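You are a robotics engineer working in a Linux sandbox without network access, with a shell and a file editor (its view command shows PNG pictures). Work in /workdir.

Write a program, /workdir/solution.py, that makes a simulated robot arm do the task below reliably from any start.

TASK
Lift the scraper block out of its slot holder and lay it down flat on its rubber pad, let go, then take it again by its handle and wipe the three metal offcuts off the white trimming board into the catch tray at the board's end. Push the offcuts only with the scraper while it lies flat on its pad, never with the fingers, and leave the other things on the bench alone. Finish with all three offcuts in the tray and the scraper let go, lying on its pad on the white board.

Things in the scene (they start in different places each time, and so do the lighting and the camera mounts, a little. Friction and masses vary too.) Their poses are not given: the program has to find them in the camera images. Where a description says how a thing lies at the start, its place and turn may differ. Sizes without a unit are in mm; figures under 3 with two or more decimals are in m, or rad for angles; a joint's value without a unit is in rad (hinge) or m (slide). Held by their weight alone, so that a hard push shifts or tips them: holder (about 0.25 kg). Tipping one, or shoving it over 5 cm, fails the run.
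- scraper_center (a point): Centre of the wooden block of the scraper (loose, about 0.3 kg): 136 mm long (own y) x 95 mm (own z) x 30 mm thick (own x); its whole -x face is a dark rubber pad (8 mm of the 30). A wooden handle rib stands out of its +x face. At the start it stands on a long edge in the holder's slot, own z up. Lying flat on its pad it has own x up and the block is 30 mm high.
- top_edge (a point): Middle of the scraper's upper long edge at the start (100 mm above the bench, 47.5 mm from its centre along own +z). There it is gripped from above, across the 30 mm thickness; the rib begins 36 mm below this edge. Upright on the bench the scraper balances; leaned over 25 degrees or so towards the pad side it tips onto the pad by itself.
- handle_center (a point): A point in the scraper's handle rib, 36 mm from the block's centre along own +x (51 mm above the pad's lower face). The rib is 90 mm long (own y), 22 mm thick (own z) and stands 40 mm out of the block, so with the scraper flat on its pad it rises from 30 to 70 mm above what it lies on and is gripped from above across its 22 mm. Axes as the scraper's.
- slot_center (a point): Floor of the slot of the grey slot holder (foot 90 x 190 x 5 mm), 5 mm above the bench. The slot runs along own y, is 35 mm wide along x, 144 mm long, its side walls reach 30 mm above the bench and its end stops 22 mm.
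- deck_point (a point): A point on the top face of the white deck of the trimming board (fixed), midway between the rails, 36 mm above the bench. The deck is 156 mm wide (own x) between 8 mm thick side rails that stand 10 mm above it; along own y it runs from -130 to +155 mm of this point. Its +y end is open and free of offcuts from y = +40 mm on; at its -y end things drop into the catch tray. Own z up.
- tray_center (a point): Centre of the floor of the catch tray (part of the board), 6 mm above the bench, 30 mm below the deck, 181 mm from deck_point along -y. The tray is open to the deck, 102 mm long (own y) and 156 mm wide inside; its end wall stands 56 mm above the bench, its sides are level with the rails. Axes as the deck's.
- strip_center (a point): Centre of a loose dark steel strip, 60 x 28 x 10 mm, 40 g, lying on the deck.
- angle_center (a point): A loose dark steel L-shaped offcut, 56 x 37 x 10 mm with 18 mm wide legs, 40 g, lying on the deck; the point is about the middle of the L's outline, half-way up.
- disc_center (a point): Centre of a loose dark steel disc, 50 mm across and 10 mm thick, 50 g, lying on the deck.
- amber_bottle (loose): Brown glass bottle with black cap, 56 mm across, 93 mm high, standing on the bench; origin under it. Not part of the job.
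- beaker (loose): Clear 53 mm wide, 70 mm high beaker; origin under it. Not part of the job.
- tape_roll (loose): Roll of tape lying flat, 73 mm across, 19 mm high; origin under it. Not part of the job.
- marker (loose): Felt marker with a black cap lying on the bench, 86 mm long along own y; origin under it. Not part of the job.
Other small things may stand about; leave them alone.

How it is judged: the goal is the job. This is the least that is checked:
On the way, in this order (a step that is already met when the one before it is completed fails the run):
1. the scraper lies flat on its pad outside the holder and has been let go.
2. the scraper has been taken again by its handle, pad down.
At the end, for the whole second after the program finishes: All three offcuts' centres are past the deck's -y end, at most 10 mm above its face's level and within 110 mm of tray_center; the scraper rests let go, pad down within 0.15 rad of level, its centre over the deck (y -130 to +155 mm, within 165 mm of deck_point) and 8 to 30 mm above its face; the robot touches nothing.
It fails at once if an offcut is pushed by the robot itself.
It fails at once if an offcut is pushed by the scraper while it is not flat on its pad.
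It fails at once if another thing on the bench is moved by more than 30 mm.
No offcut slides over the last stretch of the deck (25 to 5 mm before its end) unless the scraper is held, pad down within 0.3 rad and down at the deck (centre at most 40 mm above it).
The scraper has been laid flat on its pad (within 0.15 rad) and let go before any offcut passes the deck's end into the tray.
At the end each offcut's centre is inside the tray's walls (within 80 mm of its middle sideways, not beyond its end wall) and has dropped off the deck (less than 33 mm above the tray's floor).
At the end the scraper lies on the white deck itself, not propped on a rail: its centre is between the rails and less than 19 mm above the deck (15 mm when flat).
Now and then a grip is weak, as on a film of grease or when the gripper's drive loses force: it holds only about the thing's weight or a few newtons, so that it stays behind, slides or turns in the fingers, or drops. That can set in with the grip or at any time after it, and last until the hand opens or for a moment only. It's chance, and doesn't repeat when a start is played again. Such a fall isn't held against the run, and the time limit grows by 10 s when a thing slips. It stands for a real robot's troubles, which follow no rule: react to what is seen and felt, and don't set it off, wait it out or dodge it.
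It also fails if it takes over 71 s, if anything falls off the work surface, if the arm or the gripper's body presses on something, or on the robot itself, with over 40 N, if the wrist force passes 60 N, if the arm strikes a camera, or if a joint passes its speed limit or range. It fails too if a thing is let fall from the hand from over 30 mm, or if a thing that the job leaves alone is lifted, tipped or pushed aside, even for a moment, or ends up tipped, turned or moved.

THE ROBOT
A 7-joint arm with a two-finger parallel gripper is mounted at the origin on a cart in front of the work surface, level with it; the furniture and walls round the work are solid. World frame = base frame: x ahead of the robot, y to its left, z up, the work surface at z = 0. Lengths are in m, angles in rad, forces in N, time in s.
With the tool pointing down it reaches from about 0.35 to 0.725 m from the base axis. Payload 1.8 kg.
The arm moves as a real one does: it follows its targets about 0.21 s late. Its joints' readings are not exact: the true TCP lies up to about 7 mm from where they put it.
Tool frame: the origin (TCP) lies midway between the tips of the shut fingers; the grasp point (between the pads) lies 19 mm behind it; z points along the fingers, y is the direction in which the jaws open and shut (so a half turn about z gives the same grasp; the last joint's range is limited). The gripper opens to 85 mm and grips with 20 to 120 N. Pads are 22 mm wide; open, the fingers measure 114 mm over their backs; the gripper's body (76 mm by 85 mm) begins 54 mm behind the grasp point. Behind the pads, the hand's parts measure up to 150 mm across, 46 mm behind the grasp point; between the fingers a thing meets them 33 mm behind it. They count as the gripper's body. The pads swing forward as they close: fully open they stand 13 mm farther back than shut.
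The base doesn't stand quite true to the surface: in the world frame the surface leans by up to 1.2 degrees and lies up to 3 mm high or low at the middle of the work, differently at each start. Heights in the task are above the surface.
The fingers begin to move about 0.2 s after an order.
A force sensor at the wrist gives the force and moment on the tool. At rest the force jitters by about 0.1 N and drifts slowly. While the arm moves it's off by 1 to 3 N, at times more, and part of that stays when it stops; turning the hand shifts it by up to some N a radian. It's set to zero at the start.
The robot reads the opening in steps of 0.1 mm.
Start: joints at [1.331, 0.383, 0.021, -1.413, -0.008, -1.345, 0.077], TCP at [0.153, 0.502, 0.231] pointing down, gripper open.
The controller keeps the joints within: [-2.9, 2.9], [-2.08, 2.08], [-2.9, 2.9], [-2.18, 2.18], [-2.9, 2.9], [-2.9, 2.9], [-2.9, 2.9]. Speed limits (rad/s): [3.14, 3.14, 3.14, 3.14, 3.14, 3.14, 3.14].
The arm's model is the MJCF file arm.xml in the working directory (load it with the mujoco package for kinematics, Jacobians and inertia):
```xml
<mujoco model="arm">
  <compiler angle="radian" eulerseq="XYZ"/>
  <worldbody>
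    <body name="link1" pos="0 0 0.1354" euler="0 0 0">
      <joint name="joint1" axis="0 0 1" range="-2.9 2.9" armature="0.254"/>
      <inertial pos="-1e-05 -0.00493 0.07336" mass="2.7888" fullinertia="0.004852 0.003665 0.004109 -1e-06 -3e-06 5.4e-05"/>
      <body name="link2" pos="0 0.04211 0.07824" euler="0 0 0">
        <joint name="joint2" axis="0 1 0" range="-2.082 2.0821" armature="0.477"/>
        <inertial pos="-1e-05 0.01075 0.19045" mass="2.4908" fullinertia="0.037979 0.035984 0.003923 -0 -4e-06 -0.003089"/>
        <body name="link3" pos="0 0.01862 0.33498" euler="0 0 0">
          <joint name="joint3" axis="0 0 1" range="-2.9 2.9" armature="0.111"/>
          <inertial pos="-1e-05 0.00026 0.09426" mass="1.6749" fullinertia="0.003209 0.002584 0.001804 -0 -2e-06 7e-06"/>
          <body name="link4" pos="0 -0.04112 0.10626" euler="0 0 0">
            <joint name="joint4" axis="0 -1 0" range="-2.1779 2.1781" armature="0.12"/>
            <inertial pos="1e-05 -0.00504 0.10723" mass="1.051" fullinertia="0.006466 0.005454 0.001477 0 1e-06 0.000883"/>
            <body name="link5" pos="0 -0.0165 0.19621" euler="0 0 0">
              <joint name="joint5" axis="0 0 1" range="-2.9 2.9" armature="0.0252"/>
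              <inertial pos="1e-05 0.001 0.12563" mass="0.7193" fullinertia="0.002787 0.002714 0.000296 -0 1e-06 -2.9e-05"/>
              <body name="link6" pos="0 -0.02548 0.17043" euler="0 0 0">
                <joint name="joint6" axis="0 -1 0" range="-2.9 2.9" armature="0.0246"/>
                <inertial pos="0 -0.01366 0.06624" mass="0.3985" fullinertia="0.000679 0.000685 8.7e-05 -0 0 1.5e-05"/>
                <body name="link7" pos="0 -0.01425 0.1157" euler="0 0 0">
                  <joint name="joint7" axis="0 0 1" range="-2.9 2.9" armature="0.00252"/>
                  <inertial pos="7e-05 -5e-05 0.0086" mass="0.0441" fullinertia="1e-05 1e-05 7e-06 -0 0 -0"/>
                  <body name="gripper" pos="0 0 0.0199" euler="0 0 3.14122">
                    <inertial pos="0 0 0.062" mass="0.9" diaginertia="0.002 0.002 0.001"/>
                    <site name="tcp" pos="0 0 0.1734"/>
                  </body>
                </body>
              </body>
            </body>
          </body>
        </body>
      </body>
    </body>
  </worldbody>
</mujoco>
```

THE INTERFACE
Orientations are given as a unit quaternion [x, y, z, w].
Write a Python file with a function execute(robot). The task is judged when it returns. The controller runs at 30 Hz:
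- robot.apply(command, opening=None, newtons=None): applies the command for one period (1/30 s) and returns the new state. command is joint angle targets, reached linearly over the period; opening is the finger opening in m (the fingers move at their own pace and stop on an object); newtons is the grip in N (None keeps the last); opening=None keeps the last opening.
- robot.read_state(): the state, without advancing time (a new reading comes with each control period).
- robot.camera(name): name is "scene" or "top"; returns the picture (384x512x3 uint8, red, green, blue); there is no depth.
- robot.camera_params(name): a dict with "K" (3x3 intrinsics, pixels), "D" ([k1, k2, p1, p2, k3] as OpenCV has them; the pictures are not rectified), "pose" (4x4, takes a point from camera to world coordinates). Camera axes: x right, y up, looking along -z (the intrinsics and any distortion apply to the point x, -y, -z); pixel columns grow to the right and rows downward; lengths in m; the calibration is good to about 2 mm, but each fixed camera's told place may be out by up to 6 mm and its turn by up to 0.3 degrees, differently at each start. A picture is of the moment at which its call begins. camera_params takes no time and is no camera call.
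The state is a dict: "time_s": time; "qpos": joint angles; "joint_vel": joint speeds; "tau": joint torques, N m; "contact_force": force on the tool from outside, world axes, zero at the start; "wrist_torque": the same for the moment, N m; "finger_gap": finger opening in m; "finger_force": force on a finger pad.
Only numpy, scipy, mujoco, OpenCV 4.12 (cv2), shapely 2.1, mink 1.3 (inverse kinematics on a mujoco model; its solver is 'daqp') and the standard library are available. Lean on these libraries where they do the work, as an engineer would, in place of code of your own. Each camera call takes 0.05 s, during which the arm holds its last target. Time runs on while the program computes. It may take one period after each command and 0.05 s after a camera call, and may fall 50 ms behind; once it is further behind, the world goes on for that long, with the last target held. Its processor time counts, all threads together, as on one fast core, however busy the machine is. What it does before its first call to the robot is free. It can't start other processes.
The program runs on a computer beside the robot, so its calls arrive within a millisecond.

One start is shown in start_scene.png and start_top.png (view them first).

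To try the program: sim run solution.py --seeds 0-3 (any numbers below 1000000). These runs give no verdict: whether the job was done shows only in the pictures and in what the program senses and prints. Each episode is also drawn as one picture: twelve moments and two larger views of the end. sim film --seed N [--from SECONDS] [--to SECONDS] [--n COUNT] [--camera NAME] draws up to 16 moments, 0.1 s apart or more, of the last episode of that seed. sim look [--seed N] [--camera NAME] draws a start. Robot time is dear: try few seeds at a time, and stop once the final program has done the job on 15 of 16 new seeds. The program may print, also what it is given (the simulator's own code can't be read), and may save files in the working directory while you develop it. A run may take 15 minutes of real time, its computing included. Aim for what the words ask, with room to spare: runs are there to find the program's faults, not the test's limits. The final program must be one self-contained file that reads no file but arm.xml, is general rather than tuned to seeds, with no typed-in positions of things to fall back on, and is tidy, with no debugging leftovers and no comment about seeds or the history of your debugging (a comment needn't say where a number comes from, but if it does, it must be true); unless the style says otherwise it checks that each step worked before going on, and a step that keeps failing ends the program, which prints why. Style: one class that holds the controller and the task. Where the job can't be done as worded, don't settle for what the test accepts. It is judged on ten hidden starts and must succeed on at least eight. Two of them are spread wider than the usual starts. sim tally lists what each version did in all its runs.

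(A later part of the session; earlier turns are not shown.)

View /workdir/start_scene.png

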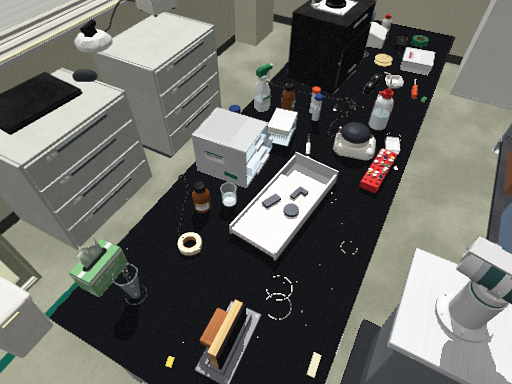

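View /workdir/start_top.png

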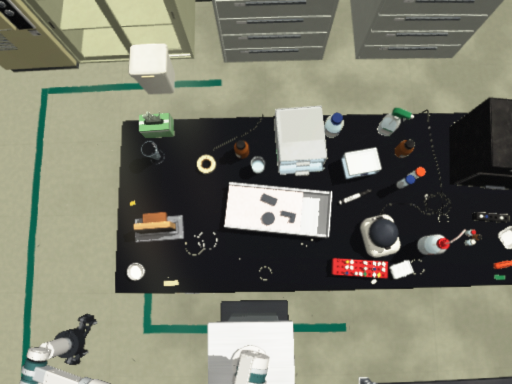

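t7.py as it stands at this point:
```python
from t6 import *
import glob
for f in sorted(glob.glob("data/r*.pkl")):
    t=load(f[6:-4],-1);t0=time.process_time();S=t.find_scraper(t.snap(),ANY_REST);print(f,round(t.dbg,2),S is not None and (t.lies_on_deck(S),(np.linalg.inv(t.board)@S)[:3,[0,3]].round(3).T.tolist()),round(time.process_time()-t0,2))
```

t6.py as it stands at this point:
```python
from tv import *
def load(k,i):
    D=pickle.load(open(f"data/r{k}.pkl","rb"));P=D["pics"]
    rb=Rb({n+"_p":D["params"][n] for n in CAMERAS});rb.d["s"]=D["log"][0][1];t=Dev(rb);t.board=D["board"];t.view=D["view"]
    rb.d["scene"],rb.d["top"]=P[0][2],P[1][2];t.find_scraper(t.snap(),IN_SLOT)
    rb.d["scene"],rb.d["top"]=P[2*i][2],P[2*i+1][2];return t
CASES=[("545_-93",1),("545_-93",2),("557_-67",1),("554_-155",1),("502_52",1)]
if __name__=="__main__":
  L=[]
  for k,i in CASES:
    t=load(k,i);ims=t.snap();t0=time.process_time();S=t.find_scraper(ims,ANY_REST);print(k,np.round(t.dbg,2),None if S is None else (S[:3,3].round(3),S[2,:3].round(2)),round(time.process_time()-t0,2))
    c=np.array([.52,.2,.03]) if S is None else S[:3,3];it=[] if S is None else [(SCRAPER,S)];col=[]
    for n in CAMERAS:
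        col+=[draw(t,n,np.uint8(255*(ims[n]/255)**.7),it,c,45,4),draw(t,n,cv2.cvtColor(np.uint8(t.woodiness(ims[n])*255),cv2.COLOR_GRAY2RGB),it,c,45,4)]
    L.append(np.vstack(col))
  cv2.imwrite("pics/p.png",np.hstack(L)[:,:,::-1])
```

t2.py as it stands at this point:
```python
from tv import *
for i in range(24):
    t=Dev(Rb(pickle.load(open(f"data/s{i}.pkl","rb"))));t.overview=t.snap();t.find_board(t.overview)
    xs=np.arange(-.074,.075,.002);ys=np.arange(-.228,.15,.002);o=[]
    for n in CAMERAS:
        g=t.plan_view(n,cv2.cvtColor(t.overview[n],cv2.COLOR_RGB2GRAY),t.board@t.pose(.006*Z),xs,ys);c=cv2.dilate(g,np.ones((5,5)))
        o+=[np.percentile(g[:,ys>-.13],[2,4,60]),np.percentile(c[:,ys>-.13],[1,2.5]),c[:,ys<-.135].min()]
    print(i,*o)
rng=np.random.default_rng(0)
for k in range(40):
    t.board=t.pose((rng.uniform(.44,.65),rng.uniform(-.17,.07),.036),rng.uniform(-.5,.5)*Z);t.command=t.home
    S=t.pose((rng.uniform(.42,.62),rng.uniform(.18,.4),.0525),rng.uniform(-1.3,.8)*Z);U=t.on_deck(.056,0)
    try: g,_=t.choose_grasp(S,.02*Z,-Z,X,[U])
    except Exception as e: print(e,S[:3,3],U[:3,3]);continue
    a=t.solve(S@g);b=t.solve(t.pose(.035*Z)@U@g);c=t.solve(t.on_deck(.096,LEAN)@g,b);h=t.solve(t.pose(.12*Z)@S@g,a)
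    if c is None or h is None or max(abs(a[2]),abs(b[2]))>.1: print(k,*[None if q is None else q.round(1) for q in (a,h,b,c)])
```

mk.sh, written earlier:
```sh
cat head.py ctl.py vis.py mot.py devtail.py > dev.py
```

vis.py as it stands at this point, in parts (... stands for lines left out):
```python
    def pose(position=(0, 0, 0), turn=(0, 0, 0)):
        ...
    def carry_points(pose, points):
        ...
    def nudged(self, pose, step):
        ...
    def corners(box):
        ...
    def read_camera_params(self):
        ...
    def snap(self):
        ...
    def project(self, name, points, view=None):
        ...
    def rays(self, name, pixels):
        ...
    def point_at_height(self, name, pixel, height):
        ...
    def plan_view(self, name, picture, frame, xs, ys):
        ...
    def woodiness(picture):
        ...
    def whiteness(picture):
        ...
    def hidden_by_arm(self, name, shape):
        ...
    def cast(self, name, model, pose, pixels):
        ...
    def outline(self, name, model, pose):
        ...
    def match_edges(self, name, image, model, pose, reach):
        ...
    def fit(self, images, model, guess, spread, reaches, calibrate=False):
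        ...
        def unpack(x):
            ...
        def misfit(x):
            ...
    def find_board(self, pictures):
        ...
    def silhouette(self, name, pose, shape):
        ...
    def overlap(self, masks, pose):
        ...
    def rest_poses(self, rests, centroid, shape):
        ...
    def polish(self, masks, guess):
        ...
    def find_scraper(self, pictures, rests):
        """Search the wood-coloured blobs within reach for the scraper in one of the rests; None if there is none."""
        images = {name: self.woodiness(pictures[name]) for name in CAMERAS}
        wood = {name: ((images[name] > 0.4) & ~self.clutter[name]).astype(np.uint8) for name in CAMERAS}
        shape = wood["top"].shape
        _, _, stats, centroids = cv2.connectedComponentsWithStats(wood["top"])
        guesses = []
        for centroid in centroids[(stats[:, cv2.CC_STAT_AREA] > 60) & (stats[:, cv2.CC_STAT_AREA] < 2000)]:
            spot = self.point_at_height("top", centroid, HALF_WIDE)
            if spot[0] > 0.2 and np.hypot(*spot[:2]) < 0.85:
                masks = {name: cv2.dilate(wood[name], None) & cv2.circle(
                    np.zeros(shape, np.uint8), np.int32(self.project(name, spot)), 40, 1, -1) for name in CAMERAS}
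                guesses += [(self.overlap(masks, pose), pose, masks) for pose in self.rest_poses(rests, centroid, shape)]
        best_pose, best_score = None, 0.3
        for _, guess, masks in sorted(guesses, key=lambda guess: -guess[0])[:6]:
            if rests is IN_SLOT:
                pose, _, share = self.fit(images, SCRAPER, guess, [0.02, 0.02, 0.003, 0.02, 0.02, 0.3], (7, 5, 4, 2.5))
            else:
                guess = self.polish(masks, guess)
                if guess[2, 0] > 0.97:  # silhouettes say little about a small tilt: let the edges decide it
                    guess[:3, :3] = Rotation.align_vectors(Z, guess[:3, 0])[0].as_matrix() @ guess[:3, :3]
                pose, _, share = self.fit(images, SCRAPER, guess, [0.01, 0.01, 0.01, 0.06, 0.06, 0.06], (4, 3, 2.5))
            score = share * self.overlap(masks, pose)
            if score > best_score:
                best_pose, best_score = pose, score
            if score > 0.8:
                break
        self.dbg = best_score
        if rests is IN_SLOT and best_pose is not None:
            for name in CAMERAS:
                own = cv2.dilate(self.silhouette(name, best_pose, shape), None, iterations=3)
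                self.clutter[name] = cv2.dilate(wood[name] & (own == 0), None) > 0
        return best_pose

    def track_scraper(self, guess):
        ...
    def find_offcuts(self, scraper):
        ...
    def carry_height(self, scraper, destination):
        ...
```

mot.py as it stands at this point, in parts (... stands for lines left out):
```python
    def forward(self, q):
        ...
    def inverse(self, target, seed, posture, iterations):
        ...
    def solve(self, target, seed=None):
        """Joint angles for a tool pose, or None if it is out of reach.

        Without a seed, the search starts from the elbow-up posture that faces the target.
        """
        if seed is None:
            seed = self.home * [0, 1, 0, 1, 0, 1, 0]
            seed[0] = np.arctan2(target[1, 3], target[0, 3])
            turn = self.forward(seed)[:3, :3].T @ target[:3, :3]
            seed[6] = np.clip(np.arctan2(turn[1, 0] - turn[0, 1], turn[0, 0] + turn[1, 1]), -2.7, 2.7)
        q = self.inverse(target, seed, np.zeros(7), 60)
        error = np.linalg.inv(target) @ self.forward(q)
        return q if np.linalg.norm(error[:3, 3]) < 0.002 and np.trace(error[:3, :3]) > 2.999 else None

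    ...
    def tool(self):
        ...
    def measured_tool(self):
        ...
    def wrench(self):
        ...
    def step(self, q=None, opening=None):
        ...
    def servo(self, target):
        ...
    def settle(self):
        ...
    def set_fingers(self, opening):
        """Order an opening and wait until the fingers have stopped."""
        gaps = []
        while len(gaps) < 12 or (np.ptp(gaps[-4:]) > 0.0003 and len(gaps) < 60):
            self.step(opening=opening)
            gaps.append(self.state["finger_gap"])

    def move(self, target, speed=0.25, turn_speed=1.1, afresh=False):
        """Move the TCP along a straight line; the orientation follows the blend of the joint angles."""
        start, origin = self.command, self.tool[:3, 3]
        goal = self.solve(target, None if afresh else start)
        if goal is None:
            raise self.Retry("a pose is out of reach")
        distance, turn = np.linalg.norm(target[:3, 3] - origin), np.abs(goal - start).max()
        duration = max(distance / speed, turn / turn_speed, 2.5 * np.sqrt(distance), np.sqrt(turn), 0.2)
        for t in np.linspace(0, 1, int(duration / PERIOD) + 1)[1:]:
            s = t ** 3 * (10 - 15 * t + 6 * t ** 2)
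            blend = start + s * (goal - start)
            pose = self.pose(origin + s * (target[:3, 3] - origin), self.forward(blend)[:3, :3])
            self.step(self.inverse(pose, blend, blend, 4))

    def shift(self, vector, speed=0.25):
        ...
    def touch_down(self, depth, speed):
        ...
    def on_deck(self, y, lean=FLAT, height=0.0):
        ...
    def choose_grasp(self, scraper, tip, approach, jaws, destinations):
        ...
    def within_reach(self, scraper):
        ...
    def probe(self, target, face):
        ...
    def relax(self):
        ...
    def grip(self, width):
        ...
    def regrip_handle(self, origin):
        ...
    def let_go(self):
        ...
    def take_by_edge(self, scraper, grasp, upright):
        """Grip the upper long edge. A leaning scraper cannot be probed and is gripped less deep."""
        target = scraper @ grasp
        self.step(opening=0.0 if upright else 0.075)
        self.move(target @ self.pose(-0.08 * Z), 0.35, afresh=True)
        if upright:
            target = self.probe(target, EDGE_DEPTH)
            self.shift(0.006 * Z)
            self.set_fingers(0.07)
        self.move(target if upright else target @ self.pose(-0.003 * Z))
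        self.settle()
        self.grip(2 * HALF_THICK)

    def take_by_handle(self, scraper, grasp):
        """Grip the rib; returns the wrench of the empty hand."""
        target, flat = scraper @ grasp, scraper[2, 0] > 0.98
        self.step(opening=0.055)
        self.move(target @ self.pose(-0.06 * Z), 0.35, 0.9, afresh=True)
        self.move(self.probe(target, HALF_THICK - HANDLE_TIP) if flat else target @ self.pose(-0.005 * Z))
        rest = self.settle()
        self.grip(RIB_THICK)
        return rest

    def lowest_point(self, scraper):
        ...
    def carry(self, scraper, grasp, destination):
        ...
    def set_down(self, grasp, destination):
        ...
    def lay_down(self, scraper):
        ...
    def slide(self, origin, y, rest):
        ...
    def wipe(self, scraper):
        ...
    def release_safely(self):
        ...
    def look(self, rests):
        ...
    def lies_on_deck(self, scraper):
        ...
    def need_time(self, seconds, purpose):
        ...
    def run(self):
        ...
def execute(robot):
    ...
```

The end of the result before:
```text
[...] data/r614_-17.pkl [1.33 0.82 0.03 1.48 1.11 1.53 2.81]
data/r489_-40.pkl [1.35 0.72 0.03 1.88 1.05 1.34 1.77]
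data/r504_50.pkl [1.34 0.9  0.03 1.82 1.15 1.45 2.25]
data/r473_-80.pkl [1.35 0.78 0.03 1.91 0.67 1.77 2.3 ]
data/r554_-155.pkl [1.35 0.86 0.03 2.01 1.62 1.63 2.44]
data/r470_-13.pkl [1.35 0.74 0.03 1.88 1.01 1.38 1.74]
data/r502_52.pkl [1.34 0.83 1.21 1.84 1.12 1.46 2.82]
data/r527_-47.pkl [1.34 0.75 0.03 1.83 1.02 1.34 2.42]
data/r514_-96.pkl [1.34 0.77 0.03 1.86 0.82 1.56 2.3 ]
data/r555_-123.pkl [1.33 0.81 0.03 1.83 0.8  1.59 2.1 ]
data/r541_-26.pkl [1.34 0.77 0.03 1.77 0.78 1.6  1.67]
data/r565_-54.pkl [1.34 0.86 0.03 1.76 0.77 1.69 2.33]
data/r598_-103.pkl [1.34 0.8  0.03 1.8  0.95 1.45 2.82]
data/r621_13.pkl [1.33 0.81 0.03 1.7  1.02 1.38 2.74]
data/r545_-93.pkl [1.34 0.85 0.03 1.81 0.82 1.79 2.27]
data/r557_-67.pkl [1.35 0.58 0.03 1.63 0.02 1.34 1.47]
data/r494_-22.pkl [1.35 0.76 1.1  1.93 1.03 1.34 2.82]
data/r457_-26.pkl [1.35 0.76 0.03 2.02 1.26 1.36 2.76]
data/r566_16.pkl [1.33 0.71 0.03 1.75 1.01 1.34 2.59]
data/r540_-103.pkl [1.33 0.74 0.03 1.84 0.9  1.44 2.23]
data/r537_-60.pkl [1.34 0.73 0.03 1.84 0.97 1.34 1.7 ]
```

```bash
cd /workdir; python - <<'E'
s=open("vis.py").read()
a=s.index("        best_pose, best_score = None, 0.3");b=s.index("        self.dbg = best_score")
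s=s[:a]+'''        best_pose, best_score = None, 0.3
        for _, guess, masks in sorted(guesses, key=lambda guess: -guess[0])[:6]:
            if rests is IN_SLOT:
                starts, spread, reaches = [(guess, 0.0)], [0.02, 0.02, 0.003, 0.02, 0.02, 0.3], (7, 5, 4, 2.5)
            else:
                guess = self.polish(masks, guess)
                starts, spread, reaches = [(guess, 0.0)], [0.01, 0.01, 0.01, 0.06, 0.06, 0.06], (4, 3, 2.5)
                if guess[2, 0] > 0.95:  # a small tilt barely shows, so level wins when it fits about as well
                    levelling = Rotation.align_vectors(Z, guess[:3, 0])[0].as_rotvec()
                    starts.append((self.nudged(guess, np.r_[0, 0, 0, levelling]), 0.06))
            for start, bonus in starts:
                pose, _, share = self.fit(images, SCRAPER, start, spread, reaches)
                score = share * self.overlap(masks, pose) + bonus
                if score > best_score:
                    best_pose, best_score = pose, score
            if best_score > 0.92:
                break
'''+s[b:]
open("vis.py","w").write(s)
s=open("mot.py").read()
a=s.index("        if seed is None:");b=s.index("    @property\n    def tool")
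s=s[:a]+'''        seeds = [seed]
        if seed is None:
            facing = self.home * [0, 1, 0, 1, 0, 1, 0]
            facing[0] = np.arctan2(target[1, 3], target[0, 3])
            turn = self.forward(facing)[:3, :3].T @ target[:3, :3]
            twist = np.arctan2(turn[1, 0] - turn[0, 1], turn[0, 0] + turn[1, 1])
            seeds = [np.r_[facing[:6], np.clip(angle, -2.7, 2.7)]
                     for angle in twist + np.array([0, -2, 2]) * np.pi if abs(angle) < 4.5]
        solutions = []
        for start in seeds:
            q = self.inverse(target, start, np.zeros(7), 60)
            error = np.linalg.inv(target) @ self.forward(q)
            if np.linalg.norm(error[:3, 3]) < 0.002 and np.trace(error[:3, :3]) > 2.999 and q[3] < 0:
                solutions.append(q)
        return min(solutions, key=lambda q: abs(q[2]), default=None)

'''+s[b:]
s=s.replace("turn_speed=1.1","turn_speed=0.95").replace("s = t ** 3 * (10 - 15 * t + 6 * t ** 2)","s = t ** 2 * (3 - 2 * t)").replace("0.35, 0.9, afresh","0.35, afresh")
open("mot.py","w").write(s)
E
cat >> mk.sh <<'E'
cat head.py ctl.py vis.py mot.py | grep -v "self\.note(\|self\.dbg" > solution.py
E
sh mk.sh; python t7.py | cut -c1-100; python t6.py; python t2.py | tail -n +25; python - <<'E'
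from t6 import *
for i in (1,2,3):
    t=load("559_19",i);print(t.find_scraper(t.snap(),ANY_REST)[2].round(2),t.dbg)
t=load("457_-26",1);S=t.find_scraper(t.snap(),ANY_REST);S=t.within_reach(S if S[2,2]>0 else S@t.pose(turn=np.pi*X));U=t.on_deck(.056,0)
t0=time.process_time();g,_=t.choose_grasp(S,.02*Z,-Z,X,[U]);print(time.process_time()-t0,t.solve(S@g).round(1),t.solve(U@g).round(1))
E
awk 'length>120' solution.py; cat solution.py
```

```text
data/r457_-26.pkl 1.01 (np.True_, [[0.001, 0.008, 1.0], [0.002, -0.063, 0.015]]) 0.16
data/r470_-13.pkl 0.98 (np.True_, [[0.011, -0.009, 1.0], [0.002, -0.062, 0.016]]) 0.16
data/r473_-80.pkl 0.98 (np.True_, [[0.004, 0.004, 1.0], [0.001, -0.058, 0.018]]) 0.16
data/r489_-40.pkl 0.93 (np.True_, [[0.008, 0.016, 1.0], [0.003, -0.061, 0.015]]) 0.15
data/r494_-22.pkl 0.99 (np.True_, [[0.01, -0.009, 1.0], [0.002, -0.061, 0.019]]) 0.15
data/r502_52.pkl 0.97 (np.True_, [[0.001, 0.02, 1.0], [0.002, -0.062, 0.012]]) 0.16
data/r504_50.pkl 0.95 (np.True_, [[0.002, -0.016, 1.0], [0.001, -0.057, 0.016]]) 0.16
data/r511_-111.pkl 0.97 (np.True_, [[-0.004, -0.003, 1.0], [0.003, -0.059, 0.019]]) 0.16
data/r514_-96.pkl 1.0 (np.True_, [[-0.008, 0.003, 1.0], [0.003, -0.062, 0.018]]) 0.16
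data/r521_-97.pkl 0.98 (np.True_, [[0.007, -0.01, 1.0], [0.002, -0.06, 0.019]]) 0.15
data/r527_-47.pkl 0.98 (np.True_, [[0.004, -0.007, 1.0], [0.002, -0.055, 0.011]]) 0.16
data/r537_-60.pkl 0.96 (np.True_, [[0.027, -0.011, 1.0], [-0.001, -0.063, 0.017]]) 0.16
data/r540_-103.pkl 0.98 (np.True_, [[0.011, 0.013, 1.0], [0.001, -0.061, 0.012]]) 0.16
data/r541_-26.pkl 0.96 (np.True_, [[-0.002, -0.009, 1.0], [0.001, -0.063, 0.019]]) 0.17
data/r545_-93.pkl 0.98 (np.True_, [[-0.001, 0.005, 1.0], [0.003, -0.058, 0.017]]) 0.16
data/r554_-155.pkl 0.92 (np.True_, [[0.002, 0.008, 1.0], [0.001, -0.061, 0.016]]) 0.17
data/r555_-123.pkl 0.96 (np.True_, [[0.007, -0.002, 1.0], [0.002, -0.054, 0.019]]) 0.16
data/r557_-67.pkl 0.3 False 0.01
data/r559_19.pkl 0.98 (np.True_, [[0.008, -0.017, 1.0], [0.001, -0.062, 0.014]]) 0.16
data/r565_-54.pkl 0.99 (np.True_, [[0.007, 0.022, 1.0], [0.004, -0.06, 0.011]]) 0.16
data/r566_16.pkl 0.98 (np.True_, [[0.004, 0.009, 1.0], [0.0, -0.068, 0.012]]) 0.16
data/r598_-103.pkl 0.99 (np.True_, [[0.001, -0.0, 1.0], [0.003, -0.06, 0.017]]) 0.16
data/r614_-17.pkl 0.3 False 0.4
data/r621_13.pkl 1.0 (np.True_, [[-0.008, -0.003, 1.0], [0.001, -0.059, 0.013]]) 0.16
545_-93 0.72 (array([0.455, 0.164, 0.06 ]), array([-0.69,  0.22,  0.69])) 0.37
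545_-93 0.8 (array([0.519, 0.026, 0.099]), array([ 0.5 , -0.02,  0.87])) 0.39
557_-67 0.3 None 0.0
554_-155 0.82 (array([0.653, 0.212, 0.053]), array([-0.68, -0.01,  0.73])) 0.36
502_52 0.77 (array([0.549, 0.27 , 0.04 ]), array([-0.66,  0.02,  0.75])) 0.38
9 [ 0.1  0.7  0.5 -1.4 -0.4 -1.1 -2.8] [ 0.   0.6  0.7 -1.3 -0.4 -1.4 -2.8] [ 0.   0.4 -0.  -1.6  0.  -1.1  0.1] [-0.5  0.8  0.  -1.5  0.8 -1.4 -0.8]
16 [ 0.6  0.8 -0.2 -1.2  0.1 -1.2  2.8] [ 0.6  0.7 -0.2 -1.   0.1 -1.5  2.8] [ 0.5  0.3 -0.  -1.8  0.  -1.   0.1] [-0.1  0.7  0.  -1.6  0.8 -1.4 -0.9]
23 [ 0.4  0.7  0.5 -1.3 -0.4 -1.2 -2.8] [ 0.3  0.7  0.7 -1.1 -0.4 -1.5 -2.8] [ 0.1  0.7  0.  -1.2 -0.  -1.3  0.1] [-0.3  1.   0.  -1.   0.8 -1.6 -0.5]
28 [ 0.5  0.9 -0.2 -1.1  0.2 -1.2  2.8] [ 0.6  0.8 -0.3 -0.9  0.2 -1.5  2.8] [ 0.2  0.7  0.  -1.1 -0.  -1.3  0.3] [-0.3  0.9  0.  -1.3  0.9 -1.3 -0.5]
30 [ 0.9  1.  -0.6 -1.1  0.5 -1.3  2.8] [ 0.9  0.9 -0.8 -0.9  0.6 -1.5  2.8] [ 0.1  0.8  0.  -1.  -0.  -1.3  0.4] [-0.4  0.8  0.  -1.3  1.  -1.2 -0.5]
33 [ 1.   0.8 -0.6 -1.4  0.5 -1.1  2.8] [ 1.1  0.7 -0.8 -1.2  0.5 -1.4  2.8] [ 0.2  0.8  0.  -1.  -0.  -1.4  0.4] [-0.2  0.9  0.  -1.2  0.9 -1.3 -0.5]
36 [ 0.4  0.8  0.5 -1.1 -0.4 -1.3 -2.8] [ 0.4  0.8  0.6 -0.9 -0.4 -1.6 -2.8] [ 0.2  0.6  0.  -1.4 -0.  -1.2 -0.3] [-0.2  1.   0.  -0.9  0.7 -1.8 -0.7]
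37 [ 0.8  0.8 -0.5 -1.2  0.4 -1.2  2.8] [ 0.8  0.8 -0.6 -1.   0.4 -1.4  2.8] [-0.   0.2 -0.  -1.9  0.  -1.  -0.4] [-0.5  0.8  0.  -1.5  0.6 -1.6 -1. ]
[ 1.   -0.04 -0.02  0.03] 0.8589944777220153
[ 0.99 -0.07 -0.15  0.03] 0.8672201048333801
[0.94 0.   0.34 0.04] 0.9534705257326566
0.004212461999999917 [-0.   0.5  0.  -2.   1.3 -0.9  2.1] [ 0.3  0.4 -0.  -1.7 -0.  -1.   0.5]
                guesses += [(self.overlap(masks, pose), pose, masks) for pose in self.rest_poses(rests, centroid, shape)]
            self.dark_level = {name: 1.17 * np.percentile(grey[:, ys > DECK_DROP_END], 4) for name, grey in greys.items()}
"""Lay a scraper on its pad, take it by the handle and wipe three offcuts into a tray.

Poses are 4x4 matrices in the world frame; lengths are in m, angles in rad, forces in N.
"""
import itertools

import cv2
import mink
import mujoco
import numpy as np
import shapely
from scipy.ndimage import map_coordinates
from scipy.optimize import least_squares, minimize
from scipy.spatial.transform import Rotation

CAMERAS = ("scene", "top")
X, Y, Z = np.eye(3)

# Models are lists of boxes: (low corner, high corner, shows bright in the filtered picture).
# The scraper is given about scraper_center, the board about deck_point.
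SCRAPER = [((-0.015, -0.068, -0.0475), (-0.007, 0.068, 0.0475), False),
           ((-0.007, -0.068, -0.0475), (0.015, 0.068, 0.0475), True),
           ((0.015, -0.045, -0.011), (0.055, 0.045, 0.011), True)]
BOARD = [((-0.078, -0.130, -0.020), (0.078, 0.155, 0.0), True),
         ((-0.086, -0.238, -0.036), (-0.078, 0.155, 0.010), True),
         ((0.078, -0.238, -0.036), (0.086, 0.155, 0.010), True),
         ((-0.086, -0.238, -0.036), (0.086, -0.232, 0.020), True),
         ((-0.078, -0.232, -0.036), (0.078, -0.130, -0.030), True)]
HALF_THICK, HALF_LONG, HALF_WIDE = 0.015, 0.068, 0.0475
RIB_THICK = 0.022
DECK_HEIGHT, DECK_HALF_WIDE, DECK_OPEN_END, DECK_DROP_END, TRAY_END = 0.036, 0.078, 0.155, -0.130, -0.232
RAIL_HEIGHT, SLOT_FLOOR = 0.010, 0.005
# Ways the scraper can lie: its own direction that points up, and its centre's height above the bench.
IN_SLOT = [(Z, SLOT_FLOOR + HALF_WIDE)]
ANY_REST = [(up, height + support) for support in (0.0, DECK_HEIGHT)
            for up, height in ((X, HALF_THICK), (Z, HALF_WIDE), (Y, HALF_LONG), (0.74 * Z - 0.67 * X, 0.045))]

PERIOD = 1 / 30
MAX_ROUNDS = 8
TIME_LIMIT, LAY_TIME, WIPE_TIME, LOOK_TIME = 71.0, 14.0, 15.0, 6.0  # s
GRIP_FORCE, FULL_GRIP, WEAK_GRIP = 60.0, 120.0, 25.0
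FORCE_STOP = 32.0
JAM_FORCE = 20.0
WIPE_PRESS = 3.0
WIPE_SPEED = 0.035
WIPE_PITCH = 0.025      # offsets the wrist's give under drag, which would dig the pad's leading edge in
EDGE_DEPTH = 0.027      # fingertips below the gripped edge; the rib begins at 0.036
HANDLE_TIP = 0.025      # open fingertips above the scraper's centre when they close on the handle
LEAN = np.radians(52)   # lean at which the scraper is set on the deck; the lower finger then lowers it further
FLAT = np.pi / 2
START_Y = 0.096         # scraper's centre along the deck before the wipe
OVERHANG = 0.025        # how far the wipe takes the scraper's front edge past the deck's end
LOW_CARRY, HIGH_CARRY = 0.070, 0.120  # scraper's underside above the bench: over the board, over a bottle


class ScraperTask:
    """The arm's controller and the wiping job."""

    class Retry(Exception):
        """A step did not work; the scene has to be looked at again."""

    class GiveUp(Exception):
        """The job cannot be finished."""

    def __init__(self, robot):
        self.robot = robot
        model = mujoco.MjModel.from_xml_path("arm.xml")
        self.arm = mink.Configuration(model)
        self.tool_task = mink.FrameTask("tcp", "site", position_cost=100.0, orientation_cost=30.0, lm_damping=0.1)
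        self.posture_task = mink.PostureTask(model, cost=[0, 0, 0.3, 0, 0.05, 0, 0])
        self.limits = [mink.ConfigurationLimit(model, min_distance_from_limits=0.08)]
        self.scraper_corners = np.array([self.corners(box) for box in SCRAPER])
        self.K, self.D, self.view = {}, {}, {}
        self.board = None           # pose of deck_point
        self.overview = None        # the last pictures taken with the arm out of the way
        self.clutter = dict.fromkeys(CAMERAS, np.False_)  # per camera: wood-coloured pixels of other things
        self.dark_level = None      # per camera: grey level below which a spot on the board is an offcut
        self.offcuts = None         # spots on the deck covered by offcuts, in the deck's frame
        self.tray_filled = False
        self.held_gap = None        # finger gap while the scraper is held
        self.wiped = False
        self.state = robot.read_state()
        self.home = self.command = np.array(self.state["qpos"])
        self.read_camera_params()

    # ------------------------------------------------------------------ geometry

    @staticmethod
    def pose(position=(0, 0, 0), turn=(0, 0, 0)):
        """A pose from a position and a rotation vector or matrix."""
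        result = np.eye(4)
        result[:3, :3] = turn if np.ndim(turn) == 2 else cv2.Rodrigues(np.asarray(turn, float))[0]
        result[:3, 3] = position
        return result

    @staticmethod
    def carry_points(pose, points):
        return np.asarray(points) @ pose[:3, :3].T + pose[:3, 3]

    def nudged(self, pose, step):
        """The pose shifted by step[:3] and turned about its own origin by step[3:], in world axes."""
        return self.pose(pose[:3, 3] + step[:3], cv2.Rodrigues(np.asarray(step[3:], float))[0] @ pose[:3, :3])

    @staticmethod
    def corners(box):
        return np.array(list(itertools.product(*zip(box[0], box[1]))))

    # ------------------------------------------------------------------ cameras

    def read_camera_params(self):
        """Keep each camera's intrinsics and its pose with OpenCV's axes."""
        for name in CAMERAS:
            params = self.robot.camera_params(name)
            self.K[name], self.D[name] = np.array(params["K"]), np.array(params["D"])
            self.view[name] = np.array(params["pose"]) @ np.diag([1.0, -1.0, -1.0, 1.0])

    def snap(self):
        """Rectified pictures from both cameras."""
        raw = {name: self.robot.camera(name) for name in CAMERAS}
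        return {name: cv2.undistort(raw[name], self.K[name], self.D[name]) for name in CAMERAS}

    def project(self, name, points, view=None):
        view = self.view[name] if view is None else view
        pixels = (points - view[:3, 3]) @ view[:3, :3] @ self.K[name].T
        return pixels[..., :2] / pixels[..., 2:]

    def rays(self, name, pixels):
        homogeneous = np.concatenate([pixels, np.ones_like(pixels[..., :1])], -1)
        directions = homogeneous @ np.linalg.inv(self.K[name]).T @ self.view[name][:3, :3].T
        return directions / np.linalg.norm(directions, axis=-1, keepdims=True)

    def point_at_height(self, name, pixel, height):
        eye, ray = self.view[name][:3, 3], self.rays(name, np.asarray(pixel, float))
        return eye + ray * (height - eye[2]) / ray[2]

    def plan_view(self, name, picture, frame, xs, ys):
        """The picture resampled on a grid in the frame's x-y plane; rows follow xs."""
        grid = np.stack([*np.meshgrid(xs, ys, indexing="ij"), np.zeros((len(xs), len(ys)))], -1)
        pixels = self.project(name, self.carry_points(frame, grid)).astype(np.float32)
        return cv2.remap(picture, pixels, None, cv2.INTER_LINEAR)

    @staticmethod
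    def woodiness(picture):
        """How much each pixel looks like the scraper's wood, from 0 to 1."""
        red, green, blue = cv2.split(picture.astype(np.float32))
        chroma = red - blue
        orange = (green - blue > 0.15 * chroma) & (green < red + 6)
        return np.clip((chroma - 0.08 * red - 3) / 55, 0, 1) * orange

    @staticmethod
    def whiteness(picture):
        return np.clip(picture.min(axis=2).astype(np.float32) / 110, 0, 1)

    def hidden_by_arm(self, name, shape):
        """Mask of the pixels that the arm and hand may cover."""
        tool = self.measured_tool
        links = list(self.arm.data.xpos[2:8]) + [self.carry_points(tool, -0.095 * Z)]
        rods = list(zip(links, links[1:], (0.07, 0.07, 0.06, 0.055, 0.05, 0.042)))
        for side in (Y, -Y):
            tip = (self.state["finger_gap"] / 2 + 0.007) * side
            finger = self.carry_points(tool, [tip - 0.008 * Z, tip - 0.04 * Z, 0.05 * side - 0.075 * Z, -0.095 * Z])
            rods += zip(finger, finger[1:], (0.015, 0.021, 0.021))
        mask = np.zeros(shape, np.uint8)
        for a, b, radius in rods:
            width = 2 * radius * self.K[name][0, 0] / np.linalg.norm((a + b) / 2 - self.view[name][:3, 3])
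            cv2.line(mask, *np.int32(np.round(self.project(name, np.array([a, b])))), 1, round(width))
        return mask > 0

    # ------------------------------------------------------------------ fitting box models to pictures

    def cast(self, name, model, pose, pixels):
        """For each pixel: whether it sees a bright box of the model, and the distance to the model."""
        eye = (self.view[name][:3, 3] - pose[:3, 3]) @ pose[:3, :3]
        rays = (self.rays(name, pixels) @ pose[:3, :3])[:, None] + 1e-12
        low, high, bright = (np.array(part) for part in zip(*model))
        a, b = (low - eye) / rays, (high - eye) / rays
        enter, leave = np.minimum(a, b).max(2), np.maximum(a, b).min(2)
        enter[enter > leave] = np.inf
        distance = enter.min(1)
        return bright[enter.argmin(1)] & np.isfinite(distance), distance

    def outline(self, name, model, pose):
        """Points (model frame) on the visible outline of the bright boxes, their pixels and outward normals."""
        points, tangents = [], []
        for box in (box for box in model if box[2]):
            for a, b in itertools.combinations(self.corners(box), 2):
                if np.count_nonzero(a - b) == 1:
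                    length = np.abs(b - a).sum()
                    along = np.arange(0.005, length - 0.004, max(0.004, length / 40))
                    points.append(a + along[:, None] * (b - a) / length)
                    tangents.append(np.tile((b - a) / length, (len(along), 1)))
        points, tangents = np.vstack(points), np.vstack(tangents)
        world = self.carry_points(pose, points)
        pixels = self.project(name, world)
        along = self.project(name, self.carry_points(pose, points + 1e-3 * tangents)) - pixels
        normals = along[:, ::-1] * [1, -1] / (np.linalg.norm(along, axis=1, keepdims=True) + 1e-9)
        normals[self.cast(name, model, pose, pixels + 0.05 * normals)[0]] *= -1
        keep, distance = self.cast(name, model, pose, pixels - 0.05 * normals)
        keep &= distance > np.linalg.norm(world - self.view[name][:3, 3], axis=1) - 0.003
        keep &= self.cast(name, model, pose, pixels - 1.5 * normals)[0]
        for offset in (0.05, 2.0):
            keep &= ~self.cast(name, model, pose, pixels + offset * normals)[0]
        return points[keep], pixels[keep], normals[keep]

    def match_edges(self, name, image, model, pose, reach):
        """Pair outline points with the nearest bright-to-dark edge within `reach` pixels."""
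        points, pixels, normals = self.outline(name, model, pose)
        offsets = np.arange(-reach - 1, reach + 1.1, 0.25)
        lines = pixels[:, None] + offsets[:, None] * normals[:, None]
        profile = map_coordinates(image, [lines[..., 1], lines[..., 0]], order=1, cval=np.nan)
        fall = np.clip(profile[:, :-4] - profile[:, 4:], 0, None)
        offsets = offsets[2:-2]
        whole = ~np.isnan(fall).any(1)
< truncated lines 257-550 >
...:
        """Descend until the wrist feels contact and stay there; returns whether it did."""
        rest = self.settle()
        start, felt = self.tool, 0
        for travel in np.arange(0, depth, speed * PERIOD):
            self.servo(self.pose(-travel * Z) @ start)
            change = self.wrench - rest
            felt = felt + 1 if change[2] > 2.5 or np.linalg.norm(change[3:]) > 0.35 else 0
            if felt == 2 or change[2] > 5:
                start[2, 3] = self.measured_tool[2, 3]
                self.servo(start)
                return True
        return False

    # ------------------------------------------------------------------ steps of the job

    def on_deck(self, y, lean=FLAT, height=0.0):
        """Scraper's pose across the deck, leaning towards the tray, such that it falls flat with its centre at y."""
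        pivot = self.pose((0, y + HALF_WIDE, height), lean * X) @ self.pose(turn=np.pi / 2 * Z)
        return self.board @ pivot @ self.pose((HALF_THICK, 0, HALF_WIDE))

    def choose_grasp(self, scraper, tip, approach, jaws, destinations):
        """The tool's pose in the scraper's frame, and the destination, that suit the last joint best."""
        options = []
        for sign, destination in itertools.product((1, -1), destinations):
            grasp = self.pose(tip, np.column_stack([np.cross(sign * jaws, approach), sign * jaws, approach]))
            route = [self.solve(pose @ grasp) for pose in (scraper, destination)]
            if all(q is not None for q in route):
                strain = abs(route[0][2]) + 4 * max(0.0, abs(route[1][6]) - 1.9)  # leaning takes up more of the range
                turning = np.abs(np.diff([self.command[6]] + [q[6] for q in route])).sum()
                options.append((strain + 0.1 * turning, grasp, destination))
        if not options:
            raise self.GiveUp("the scraper lies out of reach")
        return min(options, key=lambda option: option[0])[1:]

    def within_reach(self, scraper):
        """A leaning scraper's pose, turned towards upright about its top edge as far as the arm's reach needs.

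        The closing fingers turn the scraper the rest of the way.
        """
        lean = Rotation.align_vectors(Z, scraper[:3, 2])[0].as_rotvec()
        edge = self.pose((HALF_WIDE - 0.01) * Z)
        for share in (0.0, 0.25, 0.5, 0.75):
            pose = self.nudged(scraper @ edge, np.r_[0, 0, 0, share * lean]) @ np.linalg.inv(edge)
            above = pose @ self.pose((HALF_WIDE + 0.06) * Z, np.pi * X)
            if any(self.solve(above @ self.pose(turn=yaw * Z)) is not None for yaw in (np.pi / 2, -np.pi / 2)):
                break
        return pose

    def probe(self, target, face):
        """Touch the face that lies `face` above the target's TCP; returns the target at its true height."""
        self.move(self.pose((face + 0.022) * Z) @ target)
        if not self.touch_down(0.042, 0.018):
            raise self.Retry("the fingers found no scraper below them")
        return self.pose((self.tool[2, 3] - face - target[2, 3]) * Z) @ target

    def relax(self):
        """Let the arm rest where the contact has drawn it."""
        self.servo(self.pose(self.measured_tool[:3, 3], self.tool[:3, :3]))

    def grip(self, width):
        """Close on the scraper, which rests on something; a weak grip is opened and made again."""
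        for _ in range(3):
            self.set_fingers(0.0)
            if abs(self.state["finger_gap"] - width) > 0.004:
                raise self.Retry("the fingers did not close on the scraper")
            if self.state["finger_force"] > WEAK_GRIP:
                self.held_gap = self.state["finger_gap"]
                return self.relax()
            print("The grip is weak: gripping again.")
            self.set_fingers(width + 0.025)
        raise self.Retry("the grip stays weak")

    def regrip_handle(self, origin):
        """Stop the slide, open, and close on the rib again."""
        print("The grip went weak: gripping again.")
        self.held_gap = None
        self.servo(self.pose(self.measured_tool[:3, 3], origin[:3, :3]))
        self.set_fingers(RIB_THICK + 0.025)
        self.grip(RIB_THICK)

    def let_go(self):
        """Open, and draw the fingers back without raising an edge that rests on the lower one."""
        self.held_gap = None
        self.set_fingers(0.055)
        approach = self.tool[:3, 2]
        sideways = np.hypot(*approach[:2])
        self.shift(-0.045 * approach - 0.013 * sideways * Z, 0.04 if sideways > 0.3 else 0.15)

    def take_by_edge(self, scraper, grasp, upright):
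        """Grip the upper long edge. A leaning scraper cannot be probed and is gripped less deep."""
        target = scraper @ grasp
        self.step(opening=0.0 if upright else 0.075)
        self.move(target @ self.pose(-0.08 * Z), 0.35, afresh=True)
        if upright:
            target = self.probe(target, EDGE_DEPTH)
            self.shift(0.006 * Z)
            self.set_fingers(0.07)
        self.move(target if upright else target @ self.pose(-0.003 * Z))
        self.settle()
        self.grip(2 * HALF_THICK)

    def take_by_handle(self, scraper, grasp):
        """Grip the rib; returns the wrench of the empty hand."""
        target, flat = scraper @ grasp, scraper[2, 0] > 0.98
        self.step(opening=0.055)
        self.move(target @ self.pose(-0.06 * Z), 0.35, afresh=True)
        self.move(self.probe(target, HALF_THICK - HANDLE_TIP) if flat else target @ self.pose(-0.005 * Z))
        rest = self.settle()
        self.grip(RIB_THICK)
        return rest

    def lowest_point(self, scraper):
        return self.carry_points(scraper, self.scraper_corners)[..., 2].min()

    def carry(self, scraper, grasp, destination):
        """Lift the held scraper clear and bring it over the destination, in the destination's orientation."""
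        height = max(self.carry_height(scraper, destination), self.lowest_point(scraper) + 0.03)
        self.shift((height - self.lowest_point(scraper)) * Z, 0.15)
        self.settle()
        above = self.pose((height - self.lowest_point(destination)) * Z) @ destination
        self.move(above @ grasp, 0.25, afresh=True)

    def set_down(self, grasp, destination):
        """Line the held scraper up between the rails by sight, set it on the deck and let go."""
        hover = self.pose(0.032 * Z) @ destination
        self.move(hover @ grasp, turn_speed=0.6)
        for _ in range(4):
            self.settle()
            seen = self.track_scraper(hover)
            if seen is None:
                raise self.Retry("the scraper is not where the hand should hold it")
            error = np.linalg.inv(hover) @ seen
            twist = np.linalg.norm(cv2.Rodrigues(error[:3, :3])[0])
            lined_up = np.linalg.norm(error[:3, 3]) < 0.003 and twist < 0.04
            if twist < 0.04:
                seen[:3, :3] = hover[:3, :3]
            hover = self.pose((0.010 if lined_up else 0.018) * Z) @ destination
            self.move(hover @ np.linalg.inv(seen) @ self.tool)
            if lined_up:
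                break
        if not self.touch_down(0.03, 0.012):
            raise self.Retry("the scraper did not meet the deck")
        self.let_go()

    def lay_down(self, scraper):
        """Bring the scraper to lie on its pad behind the offcuts; returns its pose if it is seen there."""
        y = np.clip(self.offcuts[:, 1].max(initial=0) + HALF_WIDE + 0.012, START_Y, START_Y + 0.025)
        flat, half_turn = self.on_deck(y), self.pose(turn=np.pi * X)
        if scraper[2, 0] > 0.7:
            grasp, destination = self.choose_grasp(scraper, HANDLE_TIP * X, -X, Z, [flat, flat @ half_turn])
            self.take_by_handle(scraper, grasp)
            self.carry(scraper, grasp, destination)
        elif abs(scraper[2, 2]) > 0.45:
            standing = abs(scraper[2, 2]) > 0.98
            scraper = self.within_reach(scraper if scraper[2, 2] > 0 else scraper @ half_turn)
            upright, destination = self.on_deck(y - 0.04, 0.0), self.on_deck(y, LEAN)
            grasp, _ = self.choose_grasp(scraper, (HALF_WIDE - EDGE_DEPTH) * Z, -Z, X, [upright])
            self.take_by_edge(scraper, grasp, standing)
            self.carry(scraper, grasp, upright)
        else:
            raise self.GiveUp("the scraper lies so that neither its handle nor a long edge can be gripped")
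        self.set_down(grasp, destination)
        self.shift(0.05 * Z)
        self.settle()
        return self.track_scraper(flat)

    def slide(self, origin, y, rest):
        """Slide the held scraper along the deck, pressing lightly, until the TCP is `y` along it from `origin`.

        Returns False if it jams on the way.
        """
        axes = self.board[:3, :3]
        place = (self.tool[:3, 3] - origin[:3, 3]) @ axes
        direction, speed, regrips = np.sign(y - place[1]), 0.0, 0
        while True:
            if self.state["finger_force"] < WEAK_GRIP:
                if regrips == 3:
                    raise self.Retry("the grip keeps going weak")
                self.regrip_handle(origin)
                place, speed, regrips = (self.tool[:3, 3] - origin[:3, 3]) @ axes, 0.0, regrips + 1
            actual = (self.measured_tool[:3, 3] - origin[:3, 3]) @ axes
            force = (self.wrench - rest)[:3] @ axes
            if direction * (y - actual[1]) < 0.2 * speed:
                return True
            if -direction * force[1] > JAM_FORCE or direction * (place[1] - actual[1]) > 0.045:
                return False
            speed = min(speed + 0.1 * PERIOD, WIPE_SPEED)
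            rise = np.clip(0.0003 * (force[2] - WIPE_PRESS), -0.002, 0.005)
            place += PERIOD * np.array([np.clip(-0.8 * actual[0], -0.01, 0.01), direction * speed, rise])
            place[[0, 2]] = np.clip(place[[0, 2]], -0.015, 0.015)
            pitch = self.pose(turn=direction * WIPE_PITCH * speed / WIPE_SPEED * axes[:, 0])[:3, :3]
            self.servo(self.pose(origin[:3, 3] + axes @ place, pitch @ origin[:3, :3]))

    def wipe(self, scraper):
        """Take the scraper by its handle, push the offcuts into the tray and leave it on the deck."""
        if scraper[:3, 2] @ self.board[:3, 1] > 0:
            scraper = scraper @ self.pose(turn=np.pi * X)
        x, y, _ = self.carry_points(np.linalg.inv(self.board), scraper[:3, 3])
        end = DECK_DROP_END + HALF_WIDE - OVERHANG
        square = self.pose(x * self.board[:3, 0]) @ self.on_deck(y)
        grasp, _ = self.choose_grasp(square, HANDLE_TIP * X, -X, Z, [self.on_deck(end)])
        rest = self.take_by_handle(square, grasp)
        origin = self.pose(self.board[:3, :3] @ [-x, -y, 0]) @ self.tool
        for side in (0.0, 0.005, -0.005):
            line = self.pose(side * self.board[:3, 0]) @ origin
            if self.slide(line, end, rest):
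                break
            self.slide(line, (self.measured_tool - line)[:3, 3] @ self.board[:3, 1] + 0.02, rest)
        else:
            raise self.Retry("the offcuts jam")
        self.wiped = True
        self.settle()
        self.slide(origin, end + OVERHANG + 0.015, rest)
        self.settle()
        self.move(self.pose(self.measured_tool[:3, 3] - 0.001 * Z, origin[:3, :3]))
        self.settle()
        self.let_go()

    def release_safely(self):
        """After a failed step: put down what is still held and free the fingers."""
        for _ in range(3):
            try:
                if self.held_gap is not None and not self.touch_down(0.15, 0.025):
                    raise self.GiveUp("there is nothing to put the scraper down on")
                return self.let_go()
            except self.Retry as reason:
                print(f"While letting go: {reason}.")

    def look(self, rests):
        """With the arm out of the way, find the scraper and the offcuts; returns the scraper's pose."""
        if self.board is not None:
            home = self.forward(self.home)
            self.shift(max(0.0, home[2, 3] - 0.04 - self.tool[2, 3]) * Z)
            self.move(home, 0.4, afresh=True)
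        for _ in range(3):
            self.overview = self.snap()
            if self.board is None:
                self.find_board(self.overview)
            scraper = self.find_scraper(self.overview, rests)
            if scraper is not None:
                spots = self.find_offcuts(scraper)
                self.offcuts = spots[spots[:, 1] > DECK_DROP_END + 0.004]
                self.tray_filled = len(spots) > len(self.offcuts)
                return scraper
            rests = ANY_REST
            self.settle()
        raise self.GiveUp("the scraper was not found")

    def lies_on_deck(self, scraper):
        """Whether the scraper lies flat on its pad, across the deck and between the rails."""
        local = np.linalg.inv(self.board) @ scraper
        x, y, z = local[:3, 3]
        level = local[2, 0] > 0 and abs(local[0, 0]) < 0.055 and abs(local[1, 0]) < 0.09 and z < HALF_THICK + 0.012
        return level and abs(local[1, 1]) < 0.2 and abs(x) < 0.014 and DECK_DROP_END < y < DECK_OPEN_END - 0.015

    def need_time(self, seconds, purpose):
        if self.state["time_s"] + seconds > TIME_LIMIT:
            raise self.GiveUp(f"no time is left to {purpose}")

    def run(self):
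        """Look, do the step that the scene calls for, and repeat until the job is seen to be done."""
        scraper = self.look(IN_SLOT)
        if not len(self.offcuts):
            raise self.GiveUp("no offcuts were found on the deck")
        for _ in range(MAX_ROUNDS):
            try:
                scraper = self.look(ANY_REST) if scraper is None else scraper
                placed = self.lies_on_deck(scraper)
                if placed and self.wiped and not len(self.offcuts):
                    if not self.tray_filled:
                        raise self.GiveUp("the deck is clear, but no offcut is seen in the tray")
                    return
                y = self.carry_points(np.linalg.inv(self.board), scraper[:3, 3])[1]
                ready = placed and np.all(self.offcuts[:, 1] < y)
                if self.wiped:
                    self.need_time(WIPE_TIME + (0 if ready else LAY_TIME), "wipe again")
                if ready:
                    self.wipe(scraper)
                    self.need_time(LOOK_TIME, "check the wipe")
                    scraper = None
                else:
                    scraper = self.lay_down(scraper)
                    if scraper is not None and not self.lies_on_deck(scraper):
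                        scraper = None
            except self.Retry as reason:
                print(f"Trying again: {reason}.")
                self.release_safely()
                scraper = None
        raise self.GiveUp("a step keeps failing")


def execute(robot):
    try:
        ScraperTask(robot).run()
        print("Done: the deck is clear and the scraper lies on it.")
    except ScraperTask.GiveUp as reason:
        print(f"Stopped: {reason}.")
```

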